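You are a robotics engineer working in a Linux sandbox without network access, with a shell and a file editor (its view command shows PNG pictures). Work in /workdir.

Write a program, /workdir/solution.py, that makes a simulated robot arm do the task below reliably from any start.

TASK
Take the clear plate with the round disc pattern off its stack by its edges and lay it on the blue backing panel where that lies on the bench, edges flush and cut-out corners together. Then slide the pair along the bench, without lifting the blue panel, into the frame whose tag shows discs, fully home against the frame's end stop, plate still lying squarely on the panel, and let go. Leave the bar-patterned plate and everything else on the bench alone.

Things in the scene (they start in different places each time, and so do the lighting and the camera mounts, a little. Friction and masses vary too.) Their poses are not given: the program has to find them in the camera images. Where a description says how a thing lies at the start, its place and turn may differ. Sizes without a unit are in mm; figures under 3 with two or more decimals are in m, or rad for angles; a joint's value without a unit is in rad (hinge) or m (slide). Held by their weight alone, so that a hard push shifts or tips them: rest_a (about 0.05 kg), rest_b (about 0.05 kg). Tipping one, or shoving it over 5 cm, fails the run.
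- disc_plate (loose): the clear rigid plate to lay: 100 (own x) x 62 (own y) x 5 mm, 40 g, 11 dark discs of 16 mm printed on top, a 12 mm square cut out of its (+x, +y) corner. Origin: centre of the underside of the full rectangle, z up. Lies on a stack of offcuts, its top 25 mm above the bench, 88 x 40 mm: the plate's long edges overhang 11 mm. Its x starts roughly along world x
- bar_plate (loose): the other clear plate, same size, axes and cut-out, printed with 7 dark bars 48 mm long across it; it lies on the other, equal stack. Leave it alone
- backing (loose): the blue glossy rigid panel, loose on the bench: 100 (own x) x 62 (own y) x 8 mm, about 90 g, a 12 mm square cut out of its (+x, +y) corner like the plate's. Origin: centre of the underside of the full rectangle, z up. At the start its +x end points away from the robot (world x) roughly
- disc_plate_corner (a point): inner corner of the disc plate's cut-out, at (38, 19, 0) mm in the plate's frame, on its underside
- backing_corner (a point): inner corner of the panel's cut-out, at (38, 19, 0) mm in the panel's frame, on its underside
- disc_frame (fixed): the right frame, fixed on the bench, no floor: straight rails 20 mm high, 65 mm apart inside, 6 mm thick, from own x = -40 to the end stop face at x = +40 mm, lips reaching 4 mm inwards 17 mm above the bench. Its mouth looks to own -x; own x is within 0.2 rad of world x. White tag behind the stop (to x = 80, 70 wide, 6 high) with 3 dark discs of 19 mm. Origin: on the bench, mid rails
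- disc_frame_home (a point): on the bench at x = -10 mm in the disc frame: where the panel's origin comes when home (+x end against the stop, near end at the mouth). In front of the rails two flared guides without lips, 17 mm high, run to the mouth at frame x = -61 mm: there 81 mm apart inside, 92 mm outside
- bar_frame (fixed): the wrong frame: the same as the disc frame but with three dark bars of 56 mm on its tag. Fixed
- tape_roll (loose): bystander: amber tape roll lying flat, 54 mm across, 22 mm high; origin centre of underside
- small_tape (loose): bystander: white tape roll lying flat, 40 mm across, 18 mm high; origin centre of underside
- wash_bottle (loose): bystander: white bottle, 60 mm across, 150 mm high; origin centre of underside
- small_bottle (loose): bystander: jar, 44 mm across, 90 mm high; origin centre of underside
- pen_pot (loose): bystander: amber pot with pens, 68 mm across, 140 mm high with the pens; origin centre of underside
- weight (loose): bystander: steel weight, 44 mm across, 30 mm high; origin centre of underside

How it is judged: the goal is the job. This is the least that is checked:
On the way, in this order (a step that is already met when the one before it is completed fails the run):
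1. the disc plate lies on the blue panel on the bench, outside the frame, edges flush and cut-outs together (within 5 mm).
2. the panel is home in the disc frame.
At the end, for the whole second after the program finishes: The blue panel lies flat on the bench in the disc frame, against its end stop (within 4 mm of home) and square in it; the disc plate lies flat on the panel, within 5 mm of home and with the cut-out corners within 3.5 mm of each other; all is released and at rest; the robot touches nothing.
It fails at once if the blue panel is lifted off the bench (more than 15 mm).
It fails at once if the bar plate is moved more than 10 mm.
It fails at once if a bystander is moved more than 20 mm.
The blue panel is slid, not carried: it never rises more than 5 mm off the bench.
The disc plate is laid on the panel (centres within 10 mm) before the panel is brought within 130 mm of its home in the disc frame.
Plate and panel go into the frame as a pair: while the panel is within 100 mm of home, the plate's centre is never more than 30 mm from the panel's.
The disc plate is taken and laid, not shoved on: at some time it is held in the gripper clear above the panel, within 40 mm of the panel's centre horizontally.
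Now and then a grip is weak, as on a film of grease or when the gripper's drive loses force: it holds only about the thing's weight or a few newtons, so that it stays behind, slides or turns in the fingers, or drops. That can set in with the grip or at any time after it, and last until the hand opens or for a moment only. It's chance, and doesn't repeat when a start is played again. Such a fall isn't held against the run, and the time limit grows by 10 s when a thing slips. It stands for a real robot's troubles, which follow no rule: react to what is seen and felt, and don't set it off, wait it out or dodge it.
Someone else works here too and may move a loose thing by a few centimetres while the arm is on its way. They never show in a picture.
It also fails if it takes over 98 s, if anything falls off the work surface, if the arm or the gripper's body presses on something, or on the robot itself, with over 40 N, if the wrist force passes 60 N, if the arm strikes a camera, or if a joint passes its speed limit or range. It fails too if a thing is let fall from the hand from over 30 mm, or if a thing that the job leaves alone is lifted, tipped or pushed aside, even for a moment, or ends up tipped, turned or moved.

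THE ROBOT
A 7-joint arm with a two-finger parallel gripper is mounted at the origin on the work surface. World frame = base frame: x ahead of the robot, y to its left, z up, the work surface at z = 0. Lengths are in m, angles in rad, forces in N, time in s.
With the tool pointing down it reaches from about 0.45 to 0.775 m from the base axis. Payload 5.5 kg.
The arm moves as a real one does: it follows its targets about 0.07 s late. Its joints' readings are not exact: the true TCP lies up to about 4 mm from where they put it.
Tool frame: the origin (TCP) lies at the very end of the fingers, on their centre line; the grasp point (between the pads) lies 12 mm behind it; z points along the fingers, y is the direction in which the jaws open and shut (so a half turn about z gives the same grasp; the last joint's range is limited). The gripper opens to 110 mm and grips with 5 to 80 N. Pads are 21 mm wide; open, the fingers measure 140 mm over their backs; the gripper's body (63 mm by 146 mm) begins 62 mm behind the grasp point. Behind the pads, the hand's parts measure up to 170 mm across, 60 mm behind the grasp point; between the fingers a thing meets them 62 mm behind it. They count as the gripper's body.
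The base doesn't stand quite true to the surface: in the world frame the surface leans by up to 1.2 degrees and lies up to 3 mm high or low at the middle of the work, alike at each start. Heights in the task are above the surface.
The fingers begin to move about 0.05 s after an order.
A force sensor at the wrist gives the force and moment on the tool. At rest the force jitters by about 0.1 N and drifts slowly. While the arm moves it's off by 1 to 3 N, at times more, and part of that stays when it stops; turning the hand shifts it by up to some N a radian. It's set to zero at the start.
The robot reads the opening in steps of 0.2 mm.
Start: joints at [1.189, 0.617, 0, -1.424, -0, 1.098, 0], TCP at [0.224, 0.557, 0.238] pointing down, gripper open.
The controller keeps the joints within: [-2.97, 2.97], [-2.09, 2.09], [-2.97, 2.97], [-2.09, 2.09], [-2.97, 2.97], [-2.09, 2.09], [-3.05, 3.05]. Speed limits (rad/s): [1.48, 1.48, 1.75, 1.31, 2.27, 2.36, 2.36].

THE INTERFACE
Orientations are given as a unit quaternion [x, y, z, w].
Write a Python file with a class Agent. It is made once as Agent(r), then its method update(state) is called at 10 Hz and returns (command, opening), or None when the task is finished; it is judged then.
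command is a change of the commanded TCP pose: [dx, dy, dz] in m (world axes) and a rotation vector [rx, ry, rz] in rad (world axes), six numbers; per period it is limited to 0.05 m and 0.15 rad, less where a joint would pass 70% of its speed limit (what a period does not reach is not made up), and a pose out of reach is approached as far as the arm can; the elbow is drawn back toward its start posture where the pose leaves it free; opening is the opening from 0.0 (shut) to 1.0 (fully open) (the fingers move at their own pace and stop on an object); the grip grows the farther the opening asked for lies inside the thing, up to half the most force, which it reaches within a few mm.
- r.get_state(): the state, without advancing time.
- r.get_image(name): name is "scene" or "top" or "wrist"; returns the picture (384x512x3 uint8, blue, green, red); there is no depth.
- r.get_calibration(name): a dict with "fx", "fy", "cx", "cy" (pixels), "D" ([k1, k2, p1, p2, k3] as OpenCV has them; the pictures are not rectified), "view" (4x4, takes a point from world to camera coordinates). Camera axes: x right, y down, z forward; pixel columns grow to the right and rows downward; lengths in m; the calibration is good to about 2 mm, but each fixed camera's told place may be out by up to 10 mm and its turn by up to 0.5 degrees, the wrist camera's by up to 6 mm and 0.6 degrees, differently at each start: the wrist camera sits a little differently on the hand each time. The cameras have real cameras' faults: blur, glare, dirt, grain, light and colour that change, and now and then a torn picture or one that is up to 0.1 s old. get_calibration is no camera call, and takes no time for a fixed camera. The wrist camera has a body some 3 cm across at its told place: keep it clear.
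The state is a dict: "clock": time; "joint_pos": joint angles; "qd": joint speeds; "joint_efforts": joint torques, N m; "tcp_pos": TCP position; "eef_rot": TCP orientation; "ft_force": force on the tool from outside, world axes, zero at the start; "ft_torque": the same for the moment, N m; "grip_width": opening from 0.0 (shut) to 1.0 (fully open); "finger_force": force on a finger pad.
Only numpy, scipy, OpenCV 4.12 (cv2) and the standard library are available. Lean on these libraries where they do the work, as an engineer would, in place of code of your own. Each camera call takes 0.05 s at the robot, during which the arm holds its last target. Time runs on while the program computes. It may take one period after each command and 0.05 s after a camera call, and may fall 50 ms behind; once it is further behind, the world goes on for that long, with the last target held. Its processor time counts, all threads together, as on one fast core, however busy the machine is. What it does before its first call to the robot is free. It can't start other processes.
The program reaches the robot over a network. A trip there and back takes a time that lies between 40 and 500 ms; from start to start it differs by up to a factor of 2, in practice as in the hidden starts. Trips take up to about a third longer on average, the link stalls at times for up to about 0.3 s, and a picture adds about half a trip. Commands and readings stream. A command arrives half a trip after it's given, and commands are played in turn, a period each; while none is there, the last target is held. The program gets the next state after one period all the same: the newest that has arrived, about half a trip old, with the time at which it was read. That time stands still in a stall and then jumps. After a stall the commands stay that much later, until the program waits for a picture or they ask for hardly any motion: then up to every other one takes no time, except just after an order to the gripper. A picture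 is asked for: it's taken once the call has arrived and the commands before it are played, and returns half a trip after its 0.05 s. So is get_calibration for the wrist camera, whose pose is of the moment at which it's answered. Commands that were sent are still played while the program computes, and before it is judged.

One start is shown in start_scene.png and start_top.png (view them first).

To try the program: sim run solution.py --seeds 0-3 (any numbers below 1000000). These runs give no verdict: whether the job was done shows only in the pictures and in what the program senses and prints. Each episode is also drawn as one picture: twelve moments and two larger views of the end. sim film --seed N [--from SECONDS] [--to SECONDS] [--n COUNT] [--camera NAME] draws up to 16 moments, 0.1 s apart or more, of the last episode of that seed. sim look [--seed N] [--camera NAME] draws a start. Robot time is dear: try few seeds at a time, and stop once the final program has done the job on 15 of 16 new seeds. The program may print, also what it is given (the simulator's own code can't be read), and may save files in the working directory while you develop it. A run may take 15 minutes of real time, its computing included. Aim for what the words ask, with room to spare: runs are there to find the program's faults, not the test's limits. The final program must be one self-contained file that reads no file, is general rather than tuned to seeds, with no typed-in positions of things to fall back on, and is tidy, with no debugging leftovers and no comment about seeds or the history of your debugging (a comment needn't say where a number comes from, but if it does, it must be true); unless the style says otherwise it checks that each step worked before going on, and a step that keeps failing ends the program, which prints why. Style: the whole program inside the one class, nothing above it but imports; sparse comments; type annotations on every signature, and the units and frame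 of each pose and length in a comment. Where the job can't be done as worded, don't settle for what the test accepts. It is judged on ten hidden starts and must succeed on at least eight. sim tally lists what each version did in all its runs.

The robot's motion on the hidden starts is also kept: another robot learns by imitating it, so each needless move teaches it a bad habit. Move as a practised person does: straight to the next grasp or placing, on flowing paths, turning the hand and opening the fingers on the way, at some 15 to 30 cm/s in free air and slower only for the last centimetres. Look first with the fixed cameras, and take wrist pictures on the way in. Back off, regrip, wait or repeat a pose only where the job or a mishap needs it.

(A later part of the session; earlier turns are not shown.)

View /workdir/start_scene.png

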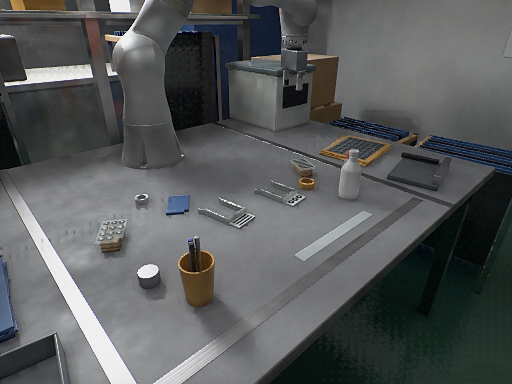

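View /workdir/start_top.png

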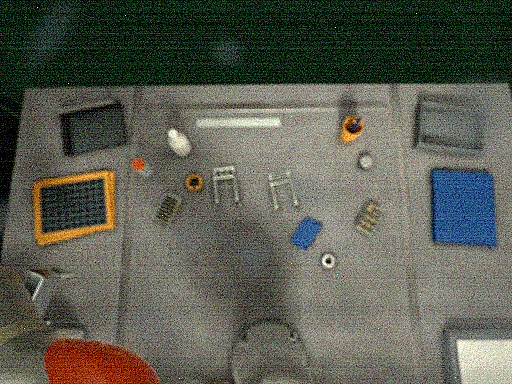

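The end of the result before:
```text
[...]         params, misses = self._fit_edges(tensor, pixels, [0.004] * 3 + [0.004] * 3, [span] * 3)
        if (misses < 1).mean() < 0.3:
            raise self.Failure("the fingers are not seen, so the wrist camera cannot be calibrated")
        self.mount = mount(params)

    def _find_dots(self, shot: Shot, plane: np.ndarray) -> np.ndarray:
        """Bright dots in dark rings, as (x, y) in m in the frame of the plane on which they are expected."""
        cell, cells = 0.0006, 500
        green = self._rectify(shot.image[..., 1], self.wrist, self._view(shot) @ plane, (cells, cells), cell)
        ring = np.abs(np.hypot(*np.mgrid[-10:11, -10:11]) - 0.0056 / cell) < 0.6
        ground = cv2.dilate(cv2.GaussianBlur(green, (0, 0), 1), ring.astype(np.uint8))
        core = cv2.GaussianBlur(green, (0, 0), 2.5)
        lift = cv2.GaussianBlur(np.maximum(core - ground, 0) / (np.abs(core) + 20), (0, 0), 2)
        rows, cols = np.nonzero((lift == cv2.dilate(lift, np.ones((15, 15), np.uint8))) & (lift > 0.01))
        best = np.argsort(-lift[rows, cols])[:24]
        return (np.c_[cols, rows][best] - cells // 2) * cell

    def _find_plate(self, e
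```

```bash
cd /workdir && sed -n 1,520p solution.py
```

```bash
cd /workdir && sed -n 520,1030p solution.py
```

```text
from __future__ import annotations

from itertools import permutations, product
from typing import Any, Callable, Generator, NamedTuple, Optional, Sequence

import cv2
import numpy as np
from scipy.fft import irfft2, rfft2
from scipy.interpolate import BPoly, BSpline, interp1d
from scipy.optimize import least_squares
from scipy.spatial import cKDTree
from scipy.spatial.distance import cdist
from scipy.spatial.transform import Rotation


class Agent:
    """Lays the disc plate on the blue panel and slides the pair home into the disc frame.

    Lengths are in m, angles in rad, forces in N. A pose is a 4x4 matrix in the world frame
    unless noted; a place is (x, y, yaw) on the bench, in the world frame. The hand's own frame
    has its origin at the TCP, z pointing up the fingers and x towards the wrist camera, so
    that its axes are those of the thing it holds.
    """

    class Failure(Exception):
        pass

    class Shot(NamedTuple):
        image: np.ndarray  # white-balanced BGR, float
        hand: np.ndarray  # hand pose, world frame
        width: float  # opening, m

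    Steps = Generator[tuple[np.ndarray, float], None, Any]

    PERIOD = 0.1  # s
    TRIES = 4
    TOOL = np.diag([-1.0, 1.0, -1.0, 1.0])  # tool frame in the hand frame

    # Plate and panel: m, own frame
    WIDTH, HALF_LENGTH, PLATE_TOP, PANEL_TOP, STACK_TOP = 0.062, 0.050, 0.005, 0.008, 0.025
    OUTLINE = np.array([(-50, -31), (50, -31), (50, 19), (38, 19), (38, 31), (-50, 31)]) / 1e3
    DOTS = np.array([(x, y, 5.5) for x in (-36, -12, 12, 32) for y in (-18.5, 0, 18.5)][:-1]) / 1e3
    # Frame: m, own frame; RAIL and GUIDE are the top faces on the +y side
    HOME, MOUTH, THROAT = -0.010, -0.061, -0.040
    RAIL = np.array([(-40, 28.5), (40, 28.5), (40, 38.5), (-40, 38.5)]) / 1e3
    GUIDE = np.array([(-61.5, 40.4), (-40, 32.5), (-40, 37.8), (-59.7, 45.1)]) / 1e3
    # Hand: m, hand frame; openings in m
    FULL_OPEN, PAD, FINGER = 0.110, 0.0105, 0.015
    TRAVEL_OPEN, STRADDLE, LOOSE, LIGHT_GRIP, FIRM_GRIP, PUSH_OPEN = 0.086, 0.074, 0.068, 0.0613, 0.058, 0.028
    TIP_HEIGHT = 0.004  # m above the bench: fingertips while sliding and pushing
    MIN_REACH = 0.413  # m from the base axis
    # Area searched with the fixed cameras: centre in m, world frame; cell size in m; cells along y and x
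    AREA, CELL, AREA_CELLS, NEAR_CELLS = (0.56, 0.0), 0.002, (540, 360), (160, 160)
    YAWS, FRAME_YAWS = np.linspace(-0.9, 0.9, 19), np.linspace(-0.25, 0.25, 11)

    def __init__(self, r: Any) -> None:
        self.r = r
        self.templates = self._make_templates()
        self.state = r.get_state()
        self.hand = self._measured()  # commanded hand pose, world frame
        self.width = self.FULL_OPEN  # commanded opening, m
        # Bench height (m, world frame) at the middle of the area, its slopes in x and y, and their covariance
        self.bench = np.array([0.0, 0.0, 0.010])
        self.bench_cov = np.diag([0.003, 0.002, 0.002]) ** 2
        self.grip = -0.015  # where the pair is held, m along its own x
        self.steps = self._job()

    def update(self, state: dict) -> Optional[tuple[np.ndarray, float]]:
        self.state = state
        return next(self.steps, None)

    # ------------------------------------------------------------------ the job

    def _job(self) -> Steps:
        try:
            self._survey()
            yield from self._reach_stack()
            yield from self._retry(self._lay_plate, "the plate could not be laid flush on the panel")
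            yield from self._retry(self._slide_pair, "the pair could not be slid into the frame's mouth")
            yield from self._retry(self._push_home, "the pair could not be pushed home")
            print("Done: the pair is home.")
        except self.Failure as why:
            print(f"Stopped: {why}")
            if self.width == self.LIGHT_GRIP:
                yield from self._let_go()

    def _retry(self, step: Callable[[], Steps], why: str) -> Steps:
        """Runs a step until it reports no trouble."""
        for _ in range(self.TRIES):
            trouble = yield from step()
            if not trouble:
                return
            print(f"{self.state['clock']:.1f} s: {trouble}")
        raise self.Failure(why)

    def _reach_stack(self) -> Steps:
        """Swings round the base to just above the plate, calibrates the wrist camera and finds the plate."""
        goal = self._on_bench(self._place(self.plate), 0.060)
        polar = np.array([(np.hypot(*p[:2]), np.arctan2(p[1], p[0]), p[2]) for p in (self.hand[:3, 3], goal[:3, 3])])
        radius, angle, z = self._bezier([polar[0], np.r_[polar[1, :2], 0.8 * polar[0, 2]], polar[1]]).T
        self.width = self.TRAVEL_OPEN
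        yield from self._follow(np.c_[radius * np.cos(angle), radius * np.sin(angle), z], self._turn(goal), 0.30)
        first = self.shot
        yield from self._look()
        self._calibrate([first, self.shot])
        yield from self._seek_plate()

        self.stacks.sort(key=lambda stack: np.linalg.norm(stack[:2, 3] - self.plate[:2, 3]))
        miss = self.plate[:2, 3] - self.stacks[0][:2, 3]
        if np.linalg.norm(miss) < 0.025:  # no more than the top camera can be out
            self._move_survey(miss)
            self.panel = self.panel_spot
        self.stacks[0] = self.plate
        if abs(self._height(self.plate) - self.STACK_TOP) < 0.008:
            self._note_bench(self.plate, self.STACK_TOP, 0.0008)

    def _lay_plate(self) -> Steps:
        trouble = (yield from self._take_plate()) or (yield from self._carry_plate()) or (yield from self._set_down())
        if trouble:
            yield from self._let_go()
            yield from self._seek_plate()
            # The fingers need room beside the plate, so measure what it has come to lie near.
            if self._gap(self.plate, self.panel) < 0.10:
                self.panel = self._spot_panel()
            near = min(self.frame, self.bar_frame, key=lambda frame: self._gap(frame, self.plate))
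            seen = self._fit_frame(near, 0.012) if self._gap(near, self.plate) < 0.14 else None
            if seen is not None:
                self._move_survey(seen[:2, 3] - near[:2, 3])
        return trouble

    def _seek_plate(self) -> Steps:
        """Finds the plate in the newest picture or, failing that, from higher up."""
        spots = [self.plate, self.plate, *self.stacks]
        plate = self._find_plate(self.plate)
        for _ in range(2 * len(spots)):
            if plate is not None and self._height(self.hand) < 0.10:
                self.plate = plate
                return
            if plate is not None:
                view = self._on_bench(self._place(plate), self._height(plate) + 0.040)
                yield from self._move(view, 0.25, [np.r_[view[:2, 3], self.hand[2, 3]]])
            elif spots:
                plate = spots.pop(0)
                view = self._on_bench(self._place(plate), 0.130)
                yield from self._move(view, 0.25, [np.r_[self.hand[:2, 3], view[2, 3]]])
            else:
                break
            yield from self._look()
            plate = self._find_plate(plate)
        raise self.Failure("the disc plate is not to be seen")

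    def _take_plate(self) -> Steps:
        """Grips the plate across its middle, or beside it if a finger would land on something there."""
        level = self._on_bench(self._place(self.plate), self._height(self.plate))
        lean = Rotation.from_matrix(level[:3, :3].T @ self.plate[:3, :3]).as_rotvec()
        if np.linalg.norm(lean) < 0.04:
            self.plate, lean = level, 0 * lean
        options = []
        for x, y in product((0.0, -0.02, 0.02, -0.04, 0.04), (0.0, -0.0045, 0.0045)):
            grasp = level @ self._nudge(np.r_[0, 0, 0, np.clip(lean, -0.1, 0.1)])
            edges = self._apply(self.plate, np.array([(x, -self.WIDTH / 2, 0), (x, self.WIDTH / 2, 0)]))
            grasp[:3, 3] = edges.mean(axis=0)
            grasp = grasp @ self._shift(y=y, z=self._apply(np.linalg.inv(grasp), edges)[:, 2].min() + 0.0005)
            rise = max(0.0, 0.0013 - self._headroom(grasp, self.STRADDLE))
            options.append((rise + 0.03 * abs(x) + 0.1 * abs(y), rise, self._shift(z=rise) @ grasp))
            if rise == 0:
                break
        _, rise, grasp = min(options, key=lambda option: option[0])
        if rise > 0.005:
            raise self.Failure("the plate lies where the fingers cannot get at its edges")
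        above = (grasp @ self._shift(z=0.028))[:3, 3]
        self.width = self.STRADDLE
        yield from self._move(grasp, 0.15, [above, above])
        yield from self._close(self.FIRM_GRIP)
        return None if self._holding() else "the fingers missed the plate"

    def _carry_plate(self) -> Steps:
        """Brings the plate over the panel, a little short so that the panel's far end shows, and measures both."""
        self.held = np.linalg.inv(self.hand) @ self.plate  # plate pose, hand frame
        for attempt in range(self.TRIES):
            hover = self._on_bench(self._place(self.panel @ self._shift(-0.022)), 0.036 + 0.012 * attempt)
            hover = hover @ np.linalg.inv(self._pose(self._place(self.held)))
            carry = max(self.hand[2, 3] + 0.030, hover[2, 3] + 0.025)
            via = [np.r_[self.hand[:2, 3], carry]] * 2 + [np.r_[hover[:2, 3], carry]]
            dropped = yield from self._move(hover, 0.25, [] if attempt else via, lambda: not self._holding())
            if not dropped:
                yield from self._look()
            if not self._holding():
                self.plate = self._on_bench(self._place(self._measured()), self.PANEL_TOP)
                return "the plate slipped from the fingers"
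            plate = self._find_plate(self.hand @ self.held)
            if plate is not None:
                self.held = np.linalg.inv(self.hand) @ plate
            self.panel = self._spot_panel()
            panel = self._fit_panel(self.panel, self.hand @ self.held)
            if panel is not None and (plate is not None or attempt > 0):
                self._anchor_survey(panel)
                self.panel = panel
                return None
        raise self.Failure("the blue panel is not to be seen")

    def _set_down(self) -> Steps:
        """Lowers the plate until it is felt on the panel, grips the two together and checks that they are flush."""
        yaw, pitch, roll = Rotation.from_matrix(self.held[:3, :3]).as_euler("ZYX") * (1, *[self._tilt(self.held) > 0.04] * 2)
        held = self._pose((*self.held[:2, 3], yaw), self.held[2, 3]) @ self._nudge(np.array([0, 0, 0, 0, pitch, 0]))
        self.plate = self._on_bench(self._place(self.panel), self.PANEL_TOP)
        goal = self.plate @ np.linalg.inv(held)
        # How far (m) a fingertip or the lower edge of a plate gripped askew juts below
        jut = max(self.PANEL_TOP - self._height(goal) + self.PAD * abs(pitch), abs(roll) * self.WIDTH / 2)
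        goal[2, 3] += 0.0009 + jut
        rest, above = self.state["ft_force"], goal[:3, 3] + (0, 0, 0.015)
        if (yield from self._move(goal, 0.12, [above, above], lambda: not self._holding())):
            return "the plate slipped from the fingers"
        # In a weak grip the landing is not felt; the picture below tells all the same.
        felt = yield from self._creep(np.array([0, 0, -1.0]), 0.0025 + jut, 0.0006, rest)
        if felt and jut < 0.0003 and abs(self._height(self.hand @ held) - self.PANEL_TOP) < 0.002:
            self._note_bench(self.hand @ held, self.PANEL_TOP, 0.0004)

        yield from self._grip_pair()
        for _ in range(2):
            yield from self._look()
            if self._see_pair(0.003):
                return None
        return "the plate does not lie flush"

    def _grip_pair(self) -> Steps:
        """Closes lightly on plate and panel together, which also squares their long edges."""
        options = []
        for x in (-0.015, 0.0, 0.015):
            grip = self._on_bench(self._place(self.panel), self.TIP_HEIGHT) @ self._shift(x)
            room = self._headroom(grip, self.LOOSE + 0.002) > 0 and np.hypot(*grip[:2, 3]) > self.MIN_REACH
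            self.grip = x
            at_mouth = self._clearance(self._place(self.frame @ self._shift(self.MOUTH - self.HALF_LENGTH))[None], self._obstacles())
            options.append((room, min(at_mouth.min(), 0.005), -x))
        self.grip = -max(options)[2]
        grip = self._on_bench(self._place(self.panel), self.TIP_HEIGHT) @ self._shift(self.grip)
        high = self.hand[2, 3] - grip[2, 3] > 0.012
        self.width = self.STRADDLE if high else self.LOOSE
        yield from self._hold(1)
        yield from self._move(grip, 0.12, [np.r_[grip[:2, 3], self.hand[2, 3]]] * (2 if high else 1))
        self.width = self.LIGHT_GRIP
        yield from self._hold(1)

    def _slide_pair(self) -> Steps:
        trouble = (yield from self._approach_mouth()) or (yield from self._slide(self._plan_slide(), 0.08))
        if trouble:
            yield from self._let_go()
            self.panel = self._spot_panel()
            if self._see_pair(0.004):
                yield from self._grip_pair()
                yield from self._look()
                self._see_pair(0.004)
            else:
                yield from self._seek_plate()
                yield from self._retry(self._lay_plate, "the plate could not be laid on the panel again")
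        return trouble

    def _approach_mouth(self) -> Steps:
        """Slides the pair to just before the mouth and measures frame and pair there."""
        route = self._plan_slide()
        noses = self._in_frame(route + self.HALF_LENGTH * np.c_[np.cos(route[:, 2]), np.sin(route[:, 2]), 0 * route[:, 2]])
        away = np.hypot(np.minimum(noses[:, 0] - self.MOUTH, 0), noses[:, 1])
        close = (away < 0.008) | (away < 0.06) & (self._clearance(route, self._walls(self.frame)).min(axis=1) < 0.006)
        done, stop = 0, np.argmax(close)
        for _ in range(3):
            trouble = (yield from self._slide(route[done:stop + 1], 0.20)) if stop > done else None
            if trouble:
                return trouble
            yield from self._look()
            frame = self._fit_frame(self.frame, 0.016)
            if frame is not None and self._see_pair(0.004):
                self._move_survey(frame[:2, 3] - self.frame[:2, 3])
                self.frame = frame
                grip = (np.linalg.inv(self.panel) @ self.hand)[0, 3]
                slid, self.grip = abs(grip - self.grip) > 0.010, grip
                return "the pair slid in the fingers" if slid else None
            done, stop = stop, stop + np.argmax(np.linalg.norm(noses[stop:, :2] - noses[stop, :2], axis=1) > 0.006)
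        return "frame and pair are not seen at the mouth"

    def _slide(self, route: np.ndarray, speed: float) -> Steps:
        """Takes the gripped pair through a row of places at up to speed (m/s), following the bench."""
        grip = np.linalg.inv(self._on_bench(route[0], 0.0)) @ self.hand
        poses = np.array([self._on_bench(place, 0.0) @ grip for place in route])
        rest = self.state["ft_force"]
        stopped = yield from self._follow(poses[:, :3, 3], Rotation.from_matrix(poses[:, :3, :3]), speed,
                                          lambda: not self._holding() or self._load(rest) > 25)
        self.panel = self.plate = self._on_bench(self._place(self.hand @ np.linalg.inv(grip)), 0.0)
        return "the pair slipped or met something on the way" if stopped else None

    def _push_home(self) -> Steps:
        """Pushes plate and panel together by their near ends, since the fingers do not fit the frame."""
        def pusher(x: float) -> np.ndarray:
            # Hand pose with the fingers against the near end of a pair centred at x (m, frame's frame)
            return self._on_bench(self._place(self.frame @ self._shift(x - self.HALF_LENGTH - self.PAD)), self.TIP_HEIGHT)

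        if self.width == self.LIGHT_GRIP:
            self.width = self.LOOSE
            yield from self._hold(1)
            yield from self._move(self.hand @ self._shift(-self.grip - self.HALF_LENGTH - self.PAD - 0.005), 0.15)
            self.width = self.PUSH_OPEN
            yield from self._hold(2)
        else:
            behind = pusher(self._in_frame(self._place(self.panel)[None])[0, 0] - 0.006)
            yield from self._move(behind, 0.12, [np.r_[behind[:2, 3], self.hand[2, 3]]] * 2)

        rest, touched = self.state["ft_force"], False
        if not (yield from self._move(pusher(self.HOME - 0.004), 0.10, stop=lambda: self._load(rest) > 15)):
            yield from self._look()
            frame = self._fit_frame(self.frame, 0.004)
            plate = self._find_plate(self.frame @ self._shift(self.HOME, z=self.PANEL_TOP))
            self.frame = self.frame if frame is None else frame
            left = (np.linalg.inv(self.hand) @ pusher(self.HOME))[0, 3]
            if plate is not None:
                left = min(left, self._gap(plate, self.frame @ self._shift(self.HOME)))
            rest = self.state["ft_force"]
            if left > 0.0015:
                yield from self._move(self.hand @ self._shift(left - 0.0008), 0.03)
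            touched = yield from self._creep(self.frame[:3, 0], 0.004, 0.0008, rest)

        expected = self.hand @ self._shift(self.PAD + self.HALF_LENGTH, z=self.PANEL_TOP - self.TIP_HEIGHT)
        yield from self._move(self.hand @ self._shift(-0.008, z=0.050), 0.15, [(self.hand @ self._shift(-0.008))[:3, 3]])
        for _ in range(3):
            yield from self._look()
            plate = self._find_plate(expected)
            if plate is not None and self._on_panel(plate):
                self.panel = self._on_bench(self._place(plate), 0.0)
                miss = self._gap(plate, self.frame @ self._shift(self.HOME))
                return None if touched and miss < 0.003 else f"the pair is {miss * 1e3:.1f} mm from home, end stop felt: {touched}"
        raise self.Failure("the plate is not seen lying on the panel in the frame")

    def _let_go(self) -> Steps:
        """After a mishap: opens, rises over where the plate should be and takes a new picture."""
        low = self._height(self.hand) < 0.02
        self.width = self.LOOSE if low else self.TRAVEL_OPEN
        yield from self._hold(2)
        view = self._on_bench(self._place(self.plate), 0.055 if low else 0.085)
        yield from self._move(view, 0.20, [np.r_[self.hand[:2, 3], view[2, 3]]] * 2)
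        self.width = self.TRAVEL_OPEN
        yield from self._look()

    # ------------------------------------------------------------------ motion

    def _command(self, hand: np.ndarray) -> tuple[np.ndarray, float]:
        turn = Rotation.from_matrix(hand[:3, :3] @ self.hand[:3, :3].T).as_rotvec()
        step = np.r_[hand[:3, 3] - self.hand[:3, 3], turn]
        self.hand = hand
        return step, self.width / self.FULL_OPEN

    def _hold(self, periods: int) -> Steps:
        for _ in range(periods):
            yield self._command(self.hand)

    def _close(self, width: float) -> Steps:
        self.width = width
        for _ in range(12):
            yield self._command(self.hand)
            if self._opening() < self.WIDTH + 0.0006 and self.state["finger_force"] > 1.0:
                return

    def _move(self, goal: np.ndarray, speed: float, via: Sequence[np.ndarray] = (),
              stop: Optional[Callable[[], bool]] = None) -> Steps:
        """Moves on a curve drawn towards the via points (m, world frame); True if stopped early."""
        points = self._bezier([self.hand[:3, 3], *via, goal[:3, 3]])
        return (yield from self._follow(points, self._turn(goal), speed, stop))

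    def _turn(self, goal: np.ndarray) -> Rotation:
        """Hand orientations along a move, done turning before its last stretch."""
        start = Rotation.from_matrix(self.hand[:3, :3])
        share = np.minimum(np.linspace(0, 1.3, 100), 1.0)[:, None]
        turn = (Rotation.from_matrix(goal[:3, :3]) * start.inv()).as_rotvec()
        return Rotation.from_rotvec(share ** 2 * (3 - 2 * share) * turn) * start

    @staticmethod
    def _bezier(controls: Sequence[np.ndarray], count: int = 100) -> np.ndarray:
        return BPoly(np.array(controls)[:, None], [0, 1])(np.linspace(0, 1, count))

    def _follow(self, points: np.ndarray, turns: Rotation, speed: float,
                stop: Optional[Callable[[], bool]] = None) -> Steps:
        """Runs through hand positions (m, world frame) and orientations at up to speed (m/s)."""
        accel, turn_rate, elbow_rate = 0.6, 0.9, 0.8  # m/s^2, rad/s, rad/s
        points = points.copy()
        points[:, :2] *= np.maximum(1, (self.MIN_REACH - 0.002) / np.hypot(*points[:, :2].T))[:, None]
        turned = (turns * turns[0].inv()).as_rotvec()
        legs = np.diff(np.c_[points, 0.1 * turned], axis=0)
        length = np.linalg.norm(legs, axis=1) + 1e-9
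        # Elbow angle from the shoulder-to-wrist distance, for links of 0.42 and 0.40 m
        reach = np.linalg.norm(points + (0, 0, -0.076), axis=1)
        elbow = np.arccos(np.clip((reach ** 2 - 0.3364) / 0.336, -1, 1))
        least = np.max([length / speed, np.linalg.norm(legs[:, 3:], axis=1) / (0.1 * turn_rate),
                        np.abs(np.diff(elbow)) / elbow_rate], axis=0)
        bend = np.linalg.norm(np.diff(legs / length[:, None], axis=0), axis=1) / length[1:] + 1e-9
        v = np.r_[0, np.minimum((length / least)[1:], np.sqrt(1.5 * accel / bend)), 0]
        for i in range(len(length)):
            v[i + 1] = min(v[i + 1], np.sqrt(v[i] ** 2 + 2 * accel * length[i]))
        for i in reversed(range(len(length))):
            v[i] = min(v[i], np.sqrt(v[i + 1] ** 2 + 2 * 0.7 * accel * length[i]))
        times = np.r_[0, np.cumsum(2 * length / np.maximum(v[1:] + v[:-1], np.minimum(np.sqrt(accel * length), length / least)))]
        ticks = np.linspace(0, times[-1], int(np.ceil(times[-1] / self.PERIOD)) + 1)
        ticks = np.r_[ticks, times[-1]]
        rows = interp1d(times, np.c_[points, turned], axis=0)(ticks)
        for row in (rows[:-1] + rows[1:]) / 2:
            if stop and stop():
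                return True
            hand = self._shift(*row[:3])
            hand[:3, :3] = (Rotation.from_rotvec(row[3:]) * turns[0]).as_matrix()
            yield self._command(hand)
        return False

    def _creep(self, direction: np.ndarray, limit: float, lead: float, rest: np.ndarray) -> Steps:
        """Advances along a world direction by at most limit (m) until it is resisted; True if so.

        The arm is stiff and its readings are late, so the target is never more than lead (m) ahead of the last reading.
        """
        start, sent = self.hand, 0.0
        for _ in range(60):
            done = (self.state["tcp_pos"] - start[:3, 3]) @ direction
            if done > -0.003 and (rest - self.state["ft_force"]) @ direction > 4.0:
                yield self._command(self._shift(*(done - 0.0005) * direction) @ start)
                return True
            if done > limit:
                break
            sent = max(sent, min(sent + lead / 2, done + lead))
            yield self._command(self._shift(*sent * direction) @ start)
        return False

    def _measured(self) -> np.ndarray:
        tool = self._shift(*self.state["tcp_pos"])
        tool[:3, :3] = Rotation.from_quat(self.state["eef_rot"]).as_matrix()
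        return tool @ self.TOOL

    def _opening(self) -> float:
        return self.state["grip_width"] * self.FULL_OPEN

    def _holding(self) -> bool:
        error = self._opening() - self.WIDTH
        return -0.002 < error < 0.004 and (self.state["finger_force"] > 0.5 or error > -0.0004)

    def _load(self, rest: np.ndarray) -> float:
        return float(np.linalg.norm(self.state["ft_force"] - rest))

    # ------------------------------------------------------------------ poses and the bench

    @staticmethod
    def _shift(x: float = 0.0, y: float = 0.0, z: float = 0.0) -> np.ndarray:
        pose = np.eye(4)
        pose[:3, 3] = x, y, z
        return pose

    def _nudge(self, params: np.ndarray) -> np.ndarray:
        """Pose from a shift (m) and a rotation vector (rad)."""
        pose = self._shift(*params[:3])
        pose[:3, :3] = cv2.Rodrigues(params[3:])[0]
        return pose

    def _pose(self, place: Sequence[float], z: float = 0.0) -> np.ndarray:
        pose = self._shift(place[0], place[1], z)
        c, s = np.cos(place[2]), np.sin(place[2])
        pose[:2, :2] = (c, -s), (s, c)
        return pose

    @staticmethod
    def _place(pose: np.ndarray) -> np.ndarray:
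        return np.array([pose[0, 3], pose[1, 3], np.arctan2(pose[1, 0], pose[0, 0])])

    @staticmethod
    def _tilt(pose: np.ndarray) -> float:
        return float(np.arccos(np.clip(pose[2, 2], -1, 1)))

    @staticmethod
    def _apply(pose: np.ndarray, points: np.ndarray) -> np.ndarray:
        return points @ pose[:3, :3].T + pose[:3, 3]

    def _on_bench(self, place: Sequence[float], height: float) -> np.ndarray:
        """Pose parallel to the bench at a place, height (m) above it."""
        pose = self._pose(place)
        pose[:3, :3] = Rotation.from_rotvec([self.bench[2], -self.bench[1], 0]).as_matrix() @ pose[:3, :3]
        pose[2, 3] = height - self._height(pose)
        return pose

    def _height(self, pose: np.ndarray) -> float:
        return pose[2, 3] - self.bench @ np.r_[1, pose[:2, 3] - self.AREA]

    def _note_bench(self, pose: np.ndarray, height: float, sigma: float) -> None:
        """Kalman update of the bench plane from a pose known to lie height +- sigma (m) above it."""
        row = np.r_[1, pose[:2, 3] - self.AREA]
        gain = self.bench_cov @ row / (row @ self.bench_cov @ row + sigma ** 2)
        self.bench = self.bench + gain * (self._height(pose) - height)
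        self.bench_cov = self.bench_cov - np.outer(gain, row @ self.bench_cov)

    def _in_frame(self, places: np.ndarray) -> np.ndarray:
        """Places expressed in the disc frame's frame."""
        origin = self._place(self.frame)
        return np.c_[(places[:, :2] - origin[:2]) @ self._pose(origin)[:2, :2], places[:, 2] - origin[2]]

    @staticmethod
    def _gap(a: np.ndarray, b: np.ndarray) -> float:
        """Distance (m) between two poses, seen from above."""
        return float(np.linalg.norm(a[:2, 3] - b[:2, 3]))

    def _on_panel(self, plate: np.ndarray) -> bool:
        return self._tilt(plate) < 0.06 and abs(self._height(plate) - self.PANEL_TOP) < 0.003

    # ------------------------------------------------------------------ planning the slide

    def _circles(self, pose: np.ndarray, centres: np.ndarray, radius: float, height: float) -> np.ndarray:
        """Circles (x, y, radius, height), m, world frame, from centres (m) in a thing's own frame."""
        return np.c_[centres @ pose[:2, :2].T + pose[:2, 3], np.tile((radius, height), (len(centres), 1))]

    def _walls(self, frame: np.ndarray) -> np.ndarray:
        side = np.r_[np.linspace((-0.059, 0.0425), (-0.039, 0.0355), 5), np.linspace((-0.033, 0.0355), (0.077, 0.0355), 19)]
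        ends = np.array(list(product((0.043, 0.077), np.linspace(-0.024, 0.024, 5))))
        return self._circles(frame, np.r_[side, side * (1, -1), ends], 0.003, 0.020)

    def _obstacles(self) -> np.ndarray:
        """All that stands on the bench but the disc frame, the disc plate and the panel, as circles."""
        stack, plate = (np.array(list(product(np.linspace(-x, x, 7), (-y, y)))) for x, y in ((0.035, 0.012), (0.040, 0.021)))
        return np.concatenate([self.others, self._walls(self.bar_frame),
                               *(self._circles(pose, stack, 0.010, self.STACK_TOP) for pose in self.stacks),
                               self._circles(self.stacks[1], plate, 0.011, self.STACK_TOP + self.PLATE_TOP)])
```

```text

    def _headroom(self, hand: np.ndarray, width: float) -> float:
        """Least height (m) of the fingertips, opened to width (m), above what lies under them."""
        across = width / 2 + np.linspace(0, self.FINGER, 4)
        tips = self._apply(hand, np.array(list(product(np.linspace(-self.PAD, self.PAD, 5), np.r_[across, -across], [0]))))
        circles = np.r_[self._obstacles(), self._walls(self.frame)]
        under = (cdist(tips[:, :2], circles[:, :2]) < circles[:, 2] + 0.002) * circles[:, 3]
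        on_panel = (np.abs(self._apply(np.linalg.inv(self.panel), tips)[:, :2]) < self.OUTLINE.max(axis=0) + 0.002).all(axis=1)
        heights = np.array([self._height(self._shift(*tip)) for tip in tips])
        return float((heights - np.maximum(under.max(axis=1), on_panel * self.PANEL_TOP)).min())

    def _clearance(self, places: np.ndarray, circles: np.ndarray) -> np.ndarray:
        """Gap (m) between the gripped pair at each place and each circle."""
        local = (circles[:, 0] + 1j * circles[:, 1] - (places[:, 0] + 1j * places[:, 1])[:, None]) * np.exp(-1j * places[:, 2:])
        gaps = []
        for centre, half_x, half_y in ((-0.006, 0.044, 0.031), (-0.006j, 0.050, 0.025), (self.grip, self.PAD, 0.031 + self.FINGER)):
            dx, dy = np.abs(local.real - centre.real) - half_x, np.abs(local.imag - centre.imag) - half_y
            gaps.append(np.sqrt(np.maximum(dx, 0) ** 2 + np.maximum(dy, 0) ** 2) + np.minimum(np.maximum(dx, dy), 0))
        overhead = circles[:, 3] == self.STACK_TOP + self.PLATE_TOP  # the pair passes under the bar plate's rim
        return np.minimum(np.minimum(gaps[0], gaps[1]) + overhead, gaps[2]) - circles[:, 2]

    def _plan_slide(self) -> np.ndarray:
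        """Places from where the pair is to where it is let go, its far end between the guides."""
        def on_axis(x: float) -> np.ndarray:
            return self._place(self.frame @ self._shift(x))

        # Go past the throat only if the fingers need the room behind the pair.
        obstacles, stroke = self._obstacles(), 2 * self.PAD + 0.005
        for depth in np.linspace(self.THROAT - self.HALF_LENGTH - 0.002, self.MOUTH - self.PAD - self.grip - 0.004, 9):
            if (self._clearance(on_axis(depth - stroke)[None], obstacles).min() > 0.008
                    and np.hypot(*on_axis(depth - stroke - self.HALF_LENGTH + self.PAD)[:2]) > self.MIN_REACH):
                break
        start, goal = self._place(self.panel), on_axis(depth)
        span = np.linalg.norm(goal[:2] - start[:2])
        lead = on_axis(depth - min(0.5 * span, 0.06))
        plain = [start, (2 * start + lead) / 3, (start + 2 * lead) / 3, lead, (lead + goal) / 2, goal]
        if span < 0.05 and abs(start[2] - goal[2]) < 0.06 and abs(self._in_frame(start[None])[0, 1]) < 0.006:
            return self._bezier(plain)

        # Bend the plain curve by a spline, as little as keeps it clear and within reach.
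        spline = BSpline(np.r_[0, 0, 0, np.linspace(0, 1, 9), 1, 1, 1], np.eye(11), 3)
        circles = np.r_[obstacles, self._walls(self.frame)]
        circles = circles[self._clearance(self._bezier(plain, 20), circles).min(axis=0) < 0.11]
        coarse, fine = ((self._bezier(plain, n), spline(np.linspace(0, 1, n))[:, 1:-1]) for n in (50, 150))
        unit = np.array([1, 1, 20])  # a turn of 1 rad counts as 50 mm

        def bent(bends: np.ndarray, samples: tuple[np.ndarray, np.ndarray]) -> np.ndarray:
            return samples[0] + samples[1] @ bends.reshape(-1, 3) * unit

        def reach(places: np.ndarray) -> np.ndarray:
            return np.abs(places[:, 0] + 1j * places[:, 1] + self.grip * np.exp(1j * places[:, 2])) - self.MIN_REACH

        def cost(bends: np.ndarray) -> np.ndarray:
            places = bent(bends, coarse)
            gap = self._clearance(places, circles).min(axis=1)
            wanted = np.interp(np.linalg.norm(places[:, :2] - goal[:2], axis=1), (0, 0.025, 0.06), (0.001, 0.007, 0.014))
            change = np.pad(bends.reshape(-1, 3), ((1, 1), (0, 0)))
            return np.r_[0.3 * np.diff(change, axis=0).ravel(), np.diff(change, 2, axis=0).ravel(),
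                         2 * np.maximum(wanted - gap, 0), 20 * np.maximum(wanted / 3 - gap, 0), 20 * np.maximum(-reach(places), 0)]

        best, hump = None, np.sin(np.linspace(0, np.pi, 11))[1:-1, None]
        for back, turn in ((0, 0), (0, 1), (0.06, 0), (0.08, 1), (0.14, 1)):
            guess = hump * (-back, 0, 1.3 * turn * np.sign(goal[1] - start[1])) / unit
            fit = least_squares(cost, guess.ravel(), x_scale=0.01, max_nfev=30, ftol=3e-3)
            best = fit if best is None or fit.cost < best.cost else best
            route = bent(best.x, fine)
            if self._clearance(route, circles).min() > 0.001 and self._clearance(route, obstacles).min() > 0.004:
                break
        if self._clearance(route, circles).min() < -0.002 or reach(route).min() < -0.004:
            raise self.Failure("there is no free way along the bench into the frame")
        return route

    # ------------------------------------------------------------------ fixed cameras

    def _make_templates(self) -> dict[str, tuple[np.ndarray, float]]:
        """Top views of the things: their spectra for each yaw, and the size (m) of the detail that counts."""
        x, y = np.meshgrid(*[np.arange(-200, 201) * 0.0005] * 2)  # m, own frame

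        def box(cx: float, length: float, width: float) -> np.ndarray:
            return 1.0 * ((np.abs(x - cx) <= length / 2) & (np.abs(y) <= width / 2))

        def disc(diameter: float, cx: float = 0.0, cy: float = 0.0) -> np.ndarray:
            return 1.0 * (np.hypot(x - cx, y - cy) <= diameter / 2)

        def shape(corners: np.ndarray) -> np.ndarray:
            return cv2.fillPoly(np.zeros_like(x), [np.rint(corners / 0.0005 + 200).astype(np.int32)], 1.0)

        def bank(picture: np.ndarray, yaws: Sequence[float], detail: float,
                 cells: tuple[int, int] = self.AREA_CELLS) -> tuple[np.ndarray, float]:
            picture, spectra = cv2.GaussianBlur(picture.astype(np.float32), (0, 0), 2), []
            for yaw in yaws:
                warp = cv2.getRotationMatrix2D((200, 200), -np.degrees(yaw), 0.0005 / self.CELL)
                warp[:, 2] += np.array(cells[::-1]) // 2 - 200
                template = self._band(cv2.warpAffine(picture, warp, cells[::-1]), detail)
                spectra.append(rfft2(np.fft.ifftshift(template / (40 * np.linalg.norm(template)))).conj())
            return np.array(spectra), detail

        outline, tag = shape(self.OUTLINE), box(0.063, 0.034, 0.070)
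        side = shape(self.RAIL) + 0.5 * shape(self.GUIDE)
        discs = sum(disc(0.016, *dot[:2]) - 1.5 * disc(0.0064, *dot[:2]) for dot in self.DOTS)
        bars = sum(box(cx, 0.006, 0.048) for cx in np.linspace(-0.042, 0.030, 7))
        tag_discs = sum(disc(0.019, 0.063, cy) - disc(0.0076, 0.063, cy) for cy in (-0.0215, 0, 0.0215))
        tag_bars = sum(box(cx, 0.005, 0.056) for cx in (0.053, 0.063, 0.073))
        return {
            "panel": bank(outline, self.YAWS, 0.02),
            "panel_near": bank(outline, self.YAWS, 0.02, self.NEAR_CELLS),
            "stack": bank(box(0, 0.088, 0.040), self.YAWS, 0.015),
            "disc_plate": bank(0.3 * outline - discs, self.YAWS, 0.005),
            "bar_plate": bank(0.3 * outline - bars, self.YAWS, 0.005),
            "frame": bank(side + side[::-1] + box(0.043, 0.006, 0.077) + 0.5 * tag, self.FRAME_YAWS, 0.008),
            "disc_tag": bank(0.5 * tag - tag_discs, self.FRAME_YAWS[1::2], 0.005),
            "bar_tag": bank(0.5 * tag - tag_bars, self.FRAME_YAWS[1::2], 0.005),
            "small_tape": bank(disc(0.040) - 2 * disc(0.020), [0], 0.01),
            "tape_roll": bank(disc(0.054) - disc(0.028), [0], 0.01),
            "weight": bank(disc(0.044), [0], 0.01),
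        }

    def _picture(self, name: str) -> np.ndarray:
        image = self.r.get_image(name)
        smooth = cv2.medianBlur(image, 3)
        image = np.where(cv2.absdiff(image, smooth) > (25 if name == "wrist" else 70), smooth, image).astype(np.float32)
        if name == "wrist":  # undo the lens's colour fringing
            for channel, scale in ((0, 1.0015), (2, 0.9986)):
                zoom = cv2.getRotationMatrix2D((255.5, 191.5), 0, scale)
                image[..., channel] = cv2.warpAffine(image[..., channel], zoom, image.shape[1::-1], flags=cv2.INTER_CUBIC,
                                                     borderMode=cv2.BORDER_REPLICATE)
        sample = image[::6, ::6].reshape(-1, 3) + 1
        return image * np.median(sample[:, 1:2] / sample, axis=0).astype(np.float32)

    @staticmethod
    def _intrinsics(camera: dict) -> tuple[np.ndarray, np.ndarray]:
        matrix = np.array([[camera["fx"], 0, camera["cx"]], [0, camera["fy"], camera["cy"]], [0, 0, 1]])
        return matrix, np.asarray(camera["D"], float)

    def _rectify(self, image: np.ndarray, camera: dict, view: np.ndarray, cells: tuple[int, int],
                 cell: float = CELL) -> np.ndarray:
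        """Top view, at cell (m) a pixel, about the origin of the plane z = 0 of the frame that view takes to the camera."""
        to_plane = np.array([[cell, 0, -cell * (cells[1] // 2)], [0, cell, -cell * (cells[0] // 2)], [0, 0, 1]])
        maps = cv2.initUndistortRectifyMap(*self._intrinsics(camera), np.linalg.inv(view[:3, [0, 1, 3]] @ to_plane),
                                           np.eye(3), cells[::-1], cv2.CV_32FC1)
        return cv2.remap(image, *maps, cv2.INTER_CUBIC, borderMode=cv2.BORDER_REPLICATE)

    def _band(self, picture: np.ndarray, detail: float) -> np.ndarray:
        return cv2.GaussianBlur(picture, (0, 0), 0.6) - cv2.GaussianBlur(picture, (0, 0), detail / self.CELL)

    def _match(self, view: np.ndarray, name: str, floor: float) -> np.ndarray:
        """Likeness to a template for each yaw and cell; contrast below floor counts for less."""
        spectra, detail = self.templates[name]
        view = self._band(view, detail)
        return irfft2(spectra * rfft2(view / np.sqrt(cv2.blur(view ** 2, (31, 31)) + floor ** 2)))

    def _peak(self, scores: np.ndarray, yaws: np.ndarray, centre: Sequence[float]) -> np.ndarray:
        """The place of the best score, between cells; centre is the view's (m, world frame)."""
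        best = np.array(np.unravel_index(scores.argmax(), scores.shape))
        index = best.astype(float)
        for axis, step in enumerate(np.eye(3, dtype=int)):
            if 0 < best[axis] < scores.shape[axis] - 1:
                a, b, c = (scores[tuple(best + k * step)] for k in (-1, 0, 1))
                index[axis] += 0.5 * (c - a) / (2 * b - a - c + 1e-9)
        xy = (index[:0:-1] - np.array(scores.shape[:0:-1]) // 2) * self.CELL + centre
        return np.r_[xy, np.interp(index[0], np.arange(len(yaws)), yaws)]

    @staticmethod
    def _blueness(image: np.ndarray) -> np.ndarray:
        return (image[..., 0] - image[..., 2]) / (image[..., 0] + image[..., 2] + 20)

    def _survey(self) -> None:
        """Finds everything roughly: the top camera gives places, both cameras tell the patterns apart."""
        cameras = {name: self.r.get_calibration(name) for name in ("top", "scene", "wrist")}
        images = {"top": (self._picture("top") + self._picture("top")) / 2, "scene": self._picture("scene")}
        self.shot = self.Shot(self._picture("wrist"), self.hand, self._opening())
        self.wrist = cameras["wrist"]
        self.mount = np.linalg.inv(self.wrist["view"] @ self.hand)  # camera pose, hand frame
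        x, y = np.meshgrid(*(c + (np.arange(n) - n // 2) * self.CELL for c, n in zip(self.AREA, self.AREA_CELLS[::-1])))

        def view(name: str, height: float) -> np.ndarray:
            plane = cameras[name]["view"] @ self._on_bench((*self.AREA, 0), height)
            return np.maximum(self._rectify(images[name], cameras[name], plane, self.AREA_CELLS), 0)

        def light(name: str, height: float) -> np.ndarray:
            return np.log(view(name, height) @ np.full(3, 1 / 3, np.float32) + 20)

        def roughly(scores: np.ndarray, cells: int) -> np.ndarray:
            return np.array([cv2.dilate(s, np.ones((cells, cells), np.uint8)) for s in scores])

        def near(place: np.ndarray, radius: float) -> np.ndarray:
            return (x - place[0]) ** 2 + (y - place[1]) ** 2 < radius ** 2

        def tell_apart(discs: np.ndarray, bars: np.ndarray, yaws: np.ndarray) -> list[np.ndarray]:
            either = np.maximum(discs, bars) * free
            first = self._peak(either, yaws, self.AREA)
            second = self._peak(either * ~near(first, 0.09), yaws, self.AREA)
            lean = [discs[:, near(p, 0.015)].max() - bars[:, near(p, 0.015)].max() for p in (first, second)]
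            return [first, second] if lean[0] > lean[1] else [second, first]

        free = (np.hypot(x, y) > 0.3) & (np.hypot(x, y) < 0.85) & (x > 0.26) & (np.abs(y) < 0.5)
        panel = self._peak(self._match(self._blueness(view("top", self.PANEL_TOP)), "panel", 0.2) * free, self.YAWS, self.AREA)
        free &= ~near(panel, 0.05)

        shape = self._match(light("top", 0.018), "frame", 0.03)
        top, scene = light("top", 0.006), light("scene", 0.006)
        tags = [roughly(self._match(top, name, 0.03).max(axis=0, keepdims=True), 3)
                + roughly(self._match(scene, name, 0.05).max(axis=0, keepdims=True), 29) for name in ("disc_tag", "bar_tag")]
        frames = tell_apart(shape + 0.5 * tags[0], shape + 0.5 * tags[1], self.FRAME_YAWS)
        frames = [self._peak(shape * near(place, 0.015), self.FRAME_YAWS, self.AREA) for place in frames]
        for place in frames:
            free &= ~near(place, 0.06) & ~near(self._place(self._pose(place) @ self._shift(0.06)), 0.05)

        height = self.STACK_TOP + self.PLATE_TOP
        warmth = -self._blueness(view("top", height))
        wood = self._match(warmth, "stack", 0.02)
        top, scene = light("top", height), light("scene", height)
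        stacks = tell_apart(*(0.25 * wood + self._match(top, name, 0.02) + roughly(self._match(scene, name, 0.05), 29)
                              for name in ("disc_plate", "bar_plate")), self.YAWS)
        for place in stacks:
            free &= ~near(place, 0.05)

        # The tape roll looks much like the pen pot, so two such rings are taken.
        amber = self._match(warmth, "tape_roll", 0.2)
        circles = []
        for scores, radius, height in ((amber, 0.027, 0.022), (amber, 0.027, 0.022),
                                       (self._match(light("top", 0.018), "small_tape", 0.1), 0.020, 0.018),
                                       (self._match(top, "weight", 0.1), 0.022, 0.031)):
            place = self._peak(scores * free, np.zeros(1), self.AREA)
            circles.append((*place[:2], radius, height))
            free &= ~near(place, 0.045)

        self.others = np.array(circles)  # circles (x, y, radius, height), m, world frame
        self.stacks = [self._on_bench(place, self.STACK_TOP) for place in stacks]
< truncated lines 230-271 >
...rld frame)."""
        hidden = np.zeros(shot.image.shape[:2], np.uint8)
        boxes = [product((-self.PAD, self.PAD), (s * shot.width / 2, s * (shot.width / 2 + self.FINGER)), (0, 0.06)) for s in (-1, 1)]
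        boxes.append(product((0.023,), (-0.03, 0.03), (0.074,)))
        parts = [self._project(np.linalg.inv(self.mount), np.array(list(box))) for box in boxes]
        hidden[int(parts[-1][:, 1].min()):] = 1
        if plate is not None:
            angle = np.linspace(0, 2 * np.pi, 16)
            parts += list(self._project(self._view(shot) @ plate, self.DOTS[:, None] + 0.008 * np.c_[np.cos(angle), np.sin(angle), 0 * angle]))
        for part in parts:
            cv2.fillConvexPoly(hidden, cv2.convexHull(np.rint(part).astype(np.int32)), 1)
        hidden[[0, -1]] = hidden[:, [0, -1]] = 1
        return cv2.dilate(hidden, np.ones((7, 7), np.uint8)) == 0

    @staticmethod
    def _edge_points(edges: Sequence, spacing: float) -> np.ndarray:
        """Points every spacing (m) along edges, each paired with a second that gives the direction."""
        points = []
        for a, b in np.array(edges, float):
            count = max(int(np.linalg.norm(b - a) / spacing), 3)
            points += [(a + t * (b - a), a + (t + 0.01) * (b - a)) for t in np.arange(1, count) / count]
        return np.array(points)

    @staticmethod
    def _gradients(channels: np.ndarray, shot: Shot, mask: Any = True) -> np.ndarray:
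        """Structure tensor (xx, xy, yy) of some channels, relative to the brightness of the shot around."""
        smooth = cv2.GaussianBlur(channels, (0, 0), 0.9)
        gx, gy = (np.atleast_3d(cv2.Sobel(smooth, -1, *order, scale=1 / 8)) for order in ((1, 0), (0, 1)))
        tensor = np.dstack([np.einsum("ijk,ijk->ij", a, b) for a, b in ((gx, gx), (gx, gy), (gy, gy))])
        return tensor * (mask / (cv2.blur(shot.image[..., 1], (41, 41)) + 20) ** 2)[..., None]

    @staticmethod
    def _within(mask: np.ndarray, pixels: np.ndarray) -> np.ndarray:
        index = np.clip(pixels, 0, np.array(mask.shape[::-1]) - 1).astype(int)
        return mask[index[..., 1], index[..., 0]]

    def _fit_edges(self, tensor: np.ndarray, pixels: Callable[[np.ndarray], np.ndarray],
                   sigma: Sequence[float], grid: Sequence[np.ndarray] = ()) -> tuple[np.ndarray, np.ndarray]:
        """Parameters, of prior spread sigma, that lay projected edge points on the picture's edges.

        The grid of starts is searched first. Also returns how far (pixels) each point is from its edge.
        """
        sigma, power = np.array(sigma), tensor[::4, ::4, 0] + tensor[::4, ::4, 2]
        faint = max(0.008, 2 * np.sqrt(np.median(power)))

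        def linearise(params: np.ndarray) -> tuple[np.ndarray, np.ndarray, np.ndarray]:
            at = pixels(params)
            normal = (at[:, 1] - at[:, 0])[:, ::-1] * (1, -1)
            slopes = np.stack([(pixels(params + step)[:, 0] - at[:, 0]) / 1e-5 for step in 1e-5 * np.eye(len(params))], axis=2)
            return at[:, 0], normal / np.linalg.norm(normal, axis=1, keepdims=True), slopes

        def strength(at: np.ndarray, normal: np.ndarray) -> np.ndarray:
            xx, xy, yy = np.moveaxis(cv2.remap(tensor, at.astype(np.float32), None, cv2.INTER_LINEAR), 2, 0)
            nx, ny = normal.T.astype(np.float32)
            return np.sqrt(np.maximum(xx * nx ** 2 + 2 * xy * nx * ny + yy * ny ** 2, 0))

        starts = np.zeros((np.prod([len(axis) for axis in grid], dtype=int), len(sigma)), np.float32)
        starts[:, :len(grid)] = list(product(*grid))
        at, normal, slopes = (part[::2].astype(np.float32) for part in linearise(0 * sigma))
        found = strength(at + (starts @ slopes.reshape(-1, len(sigma)).T).reshape(len(starts), -1, 2), normal)
        params = starts[(found / (found + 0.04)).sum(axis=1).argmax()].astype(float)

        for reach in (4, 3, 2):
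            at, normal, slopes = linearise(params)
            offsets = np.arange(-reach, reach + 1)
            profile = strength(at + offsets[:, None, None] * normal, normal)
            k = profile[1:-1].argmax(axis=0) + 1
            a, b, c = (profile[k + d, np.arange(len(k))] for d in (-1, 0, 1))
            real = (b >= np.maximum(a, c)) & (np.minimum(a, c) > 0) & (b > faint)
            miss = offsets[k] + real * 0.5 * (c - a) / np.maximum(2 * b - a - c, 1e-9)
            rows = np.einsum("ni,nij->nj", normal, slopes)
            step = 0 * sigma
            for _ in range(5):
                weight = real * b / (b + 0.04) / (1 + ((miss - rows @ step) / (0.25 * reach)) ** 2)
                step = np.linalg.solve(rows.T * weight @ rows + np.diag(sigma ** -2), rows.T @ (weight * miss) - params / sigma ** 2)
            params = params + step
        return params, np.where(real, np.abs(miss - rows @ step), np.inf)

    def _calibrate(self, shots: list[Shot]) -> None:
        """Corrects the camera's pose on the hand from the edges of the fingers."""
        def mount(params: np.ndarray) -> np.ndarray:
            pose = self._shift(*params[:3]) @ self.mount
            pose[:3, :3] = Rotation.from_rotvec(params[3:]).as_matrix() @ pose[:3, :3]
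            return pose

        def fingers(width: float) -> np.ndarray:
            x, face, back = self.PAD, width / 2, width / 2 + self.FINGER
            edges = np.array([((x, face, 0), (-x, face, 0)), ((-x, face, 0), (-x, face, 0.024)), ((x, face, 0), (x, back, 0)),
                              ((x, back, 0), (x, back, 0.044)), ((x, face + 0.003, 0), (x, face + 0.003, 0.024))])
            return self._edge_points(np.r_[edges, edges * (1, -1, 1)], 0.002)

        def pixels(params: np.ndarray) -> np.ndarray:
            view = np.linalg.inv(mount(params))
            return np.concatenate([self._project(view, p) + (0, i * len(shots[0].image)) for i, p in enumerate(points)])

        points = [fingers(shot.width) for shot in shots]
        tensor = np.vstack([self._gradients(shot.image, shot) for shot in shots])
        span = np.linspace(-0.007, 0.007, 15)
        params, misses = self._fit_edges(tensor, pixels, [0.004] * 3 + [0.004] * 3, [span] * 3)
        if (misses < 1).mean() < 0.3:
            raise self.Failure("the fingers are not seen, so the wrist camera cannot be calibrated")
        self.mount = mount(params)

    def _find_dots(self, shot: Shot, plane: np.ndarray) -> np.ndarray:
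        """Bright dots in dark rings, as (x, y) in m in the frame of the plane on which they are expected."""
        cell, cells = 0.0006, 500
        green = self._rectify(shot.image[..., 1], self.wrist, self._view(shot) @ plane, (cells, cells), cell)
        ring = np.abs(np.hypot(*np.mgrid[-10:11, -10:11]) - 0.0056 / cell) < 0.6
        ground = cv2.dilate(cv2.GaussianBlur(green, (0, 0), 1), ring.astype(np.uint8))
        core = cv2.GaussianBlur(green, (0, 0), 2.5)
        lift = cv2.GaussianBlur(np.maximum(core - ground, 0) / (np.abs(core) + 20), (0, 0), 2)
        rows, cols = np.nonzero((lift == cv2.dilate(lift, np.ones((15, 15), np.uint8))) & (lift > 0.01))
        best = np.argsort(-lift[rows, cols])[:24]
        return (np.c_[cols, rows][best] - cells // 2) * cell

    def _find_plate(self, expected: np.ndarray) -> Optional[np.ndarray]:
        """The disc plate's pose, within some 10 cm of the expected one, from its discs."""
        plane = self._on_bench(self._place(expected), self._height(expected) + self.PLATE_TOP)
        shot = self.shot
        view, mask = self._view(shot), self._open_view(shot)
        dots = self._find_dots(shot, plane)
        if len(dots) < 8:
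            return None

        def pixels(points: np.ndarray) -> np.ndarray:
            return self._project(view @ plane, np.insert(points, 2, 0, axis=-1))

        # Try each dot with two of its neighbours as the middle of the pattern, and count the dots that agree.
        triples = np.array(list(permutations(range(len(dots)), 3)))
        axes = (dots[triples[:, 1:]] - dots[triples[:, :1]]) / [[-0.024], [0.0185]]
        rigid = (np.abs(axes @ axes.transpose(0, 2, 1) - np.eye(2)).max(axis=(1, 2)) < 0.6) & (np.linalg.det(axes) > 0)
        if not rigid.any():
            return None
        guess = dots[triples[rigid, :1]] + (self.DOTS - self.DOTS[7])[:, :2] @ axes[rigid]
        distance, nearest = cKDTree(dots).query(guess)
        hits = distance < 0.004
        score = hits.sum(axis=1) - 0.6 * (~hits & self._within(mask, pixels(guess))).sum(axis=1) + 0.7 * axes[rigid, 0, 0]

        angle = np.linspace(0, 2 * np.pi, 12, endpoint=False)[:, None] + (0, 0.01)
        circle = np.stack([np.cos(angle), np.sin(angle), 0 * angle], axis=2)

        def rims(params: np.ndarray) -> np.ndarray:
            # The last two parameters let the circles swell or shrink, as they do with blur and glare.
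            shapes = np.r_[(0.0032 + params[6]) * circle, (0.008 + params[7]) * circle - (0, 0, 0.0003)]
            return self._project(rough @ self._nudge(params[:6]), (self.DOTS[:, None, None] + shapes).reshape(-1, 2, 3))

        tensor = self._gradients(shot.image[..., 1:2], shot, mask)
        for k in np.argsort(-score)[:3]:
            if score[k] < 6.5 or hits[k].sum() < 7:
                break
            _, turn, shift = cv2.solvePnP(self.DOTS[hits[k]], pixels(dots[nearest[k, hits[k]]]), *self._intrinsics(self.wrist))
            rough = self._nudge(np.r_[shift.ravel(), turn.ravel()])
            params, misses = self._fit_edges(tensor, rims, [0.005] * 3 + [0.1] * 3 + [0.0005] * 2)
            if (misses < 1).sum() > 0.7 * self._within(mask, rims(params)[:, 0]).sum():
                return np.linalg.inv(view) @ rough @ self._nudge(params[:6])
        return None

    def _spot_panel(self) -> np.ndarray:
        """The panel's rough pose, from its colour, within some centimetres of where it was."""
        shot, plane = self.shot, self._on_bench(self._place(self.panel), self.PANEL_TOP)
        blue = cv2.GaussianBlur(self._blueness(shot.image) * self._open_view(shot), (0, 0), 2)
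        scores = self._match(self._rectify(blue, self.wrist, self._view(shot) @ plane, self.NEAR_CELLS), "panel_near", 0.3)
        return self._on_bench(self._place(plane @ self._pose(self._peak(scores, self.YAWS, (0, 0)))), 0.0)

    def _fit_body(self, shot: Shot, tensor: np.ndarray, pose: np.ndarray, points: np.ndarray,
                  span: float, turn: float) -> tuple[np.ndarray, np.ndarray]:
        """Refines the pose of a thing on the bench, out by up to span (m) and turn (rad), from edge points (m, own frame)."""
        view = self._view(shot) @ pose
        shifts, turns = np.arange(-span, span + 1e-6, 0.001), np.arange(-turn, turn + 1e-6, 0.02)
        params, misses = self._fit_edges(tensor, lambda p: self._project(view @ self._pose(p[:3], p[3]), points),
                                       (span, span, turn, 0.0002), (shifts, shifts, turns))
        return pose @ self._pose(params[:3], params[3]), misses

    def _fit_panel(self, rough: np.ndarray, plate: np.ndarray) -> Optional[np.ndarray]:
        """The panel's pose from the outline of its blue, seen past a held plate or through a laid one."""
        shot, laid = self.shot, self._on_panel(plate)
        view = self._view(shot) @ rough
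        eye, edges = np.linalg.inv(view)[:2, 3], []
        for a, b in zip(self.OUTLINE, self.OUTLINE[1:]):  # not the near end, which the discs' shadows blur
            # A side that faces the camera widens the outline, though it is dark and adds little blue.
            z = self.PANEL_TOP * (1.0 if np.linalg.det([b - a, eye - a]) > 0 else 0.4 * laid)
            edges.append(((*a, z), (*b, z)))
        points = self._edge_points(edges, 0.0015)

        blue = np.maximum(shot.image[..., 0] - shot.image[..., 2], 0)
        outward = np.indices(blue.shape) - self._project(view, np.zeros(3))[::-1, None, None]
        fading = (np.array(np.gradient(cv2.GaussianBlur(blue, (0, 0), 1.5))) * outward).sum(axis=0) < 0
        trusted = np.uint8(self._open_view(shot, plate) & fading)
        if laid:
            tensor = self._gradients(2 * blue, shot, trusted)
        else:  # the plate's rim misleads; where the panel is bare, its brightness gives sharper edges
            rim = self._project(self._view(shot) @ plate, np.insert(self.OUTLINE, 2, self.PLATE_TOP / 2, axis=1))
            rim = [np.rint(rim).astype(np.int32)]
            past_rim = cv2.polylines(trusted, rim, True, 0, 9)
            trusted = cv2.fillPoly(past_rim * cv2.dilate(np.uint8(self._blueness(shot.image) > 0.12), None), rim, 0)
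            tensor = self._gradients(2 * blue, shot, past_rim) + self._gradients(shot.image, shot, trusted)

        pose, misses = self._fit_body(shot, tensor, rough, points, 0.007, 0.08)
        seen, across = misses < 2.5, points[:, 1, 1] != points[:, 0, 1]
        far_end = seen & across & (self._within(trusted, self._project(self._view(shot) @ pose, points[:, 0])) > 0)
        return pose if far_end.sum() >= 15 and (seen & ~across).sum() >= 15 else None

    def _see_pair(self, tolerance: float) -> bool:
        """True if the plate is seen on the panel, their cut-out corners within tolerance (m)."""
        plate = self._find_plate(self._on_bench(self._place(self.panel), self.PANEL_TOP))
        if plate is None or not self._on_panel(plate):
            return False
        self.plate, under = plate, self._on_bench(self._place(plate), 0.0)
        panel, corner = self._fit_panel(under, plate), self._shift(*self.OUTLINE[3])
        if panel is None or self._gap(plate @ corner, panel @ corner) > tolerance:
            return False
        self.panel = under  # the discs give the better fix
        return True

    def _fit_frame(self, rough: np.ndarray, span: float) -> Optional[np.ndarray]:
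        """A frame's pose from the edges of its rails and guides, given one that is out by up to span (m)."""
        rail, guide, foot = (np.insert(part, 2, z, axis=1) for part, z in ((self.RAIL, 0.020), (self.GUIDE, 0.017), (self.GUIDE, 0)))
        edges = np.array([rail[[0, 1]], rail[[2, 3]], rail[[3, 0]], guide[[0, 1]], guide[[2, 3]], guide[[3, 0]], foot[[0, 1]]])
        points = self._edge_points(np.r_[edges, edges * (1, -1, 1)], 0.001) - (self.THROAT, 0, 0)
        shot, throat = self.shot, self._on_bench(self._place(rough @ self._shift(self.THROAT)), 0.0)
        points = points[self._project(self._view(shot) @ throat, points[:, 0] - (span, 0, 0))[:, 1] > 0]
        if len(points) < 40:
            return None
        mask = self._open_view(shot)
        pose, misses = self._fit_body(shot, self._gradients(shot.image, shot, mask), throat, points, span, 0.02)
        visible = self._within(mask, self._project(self._view(shot) @ pose, points[:, 0]))
        found = [((misses < 1) & (side * points[:, 0, 1] > 0)).sum() for side in (-1, 1)]
        return pose @ self._shift(-self.THROAT) if min(found) >= 20 and sum(found) > 0.53 * visible.sum() else None
```

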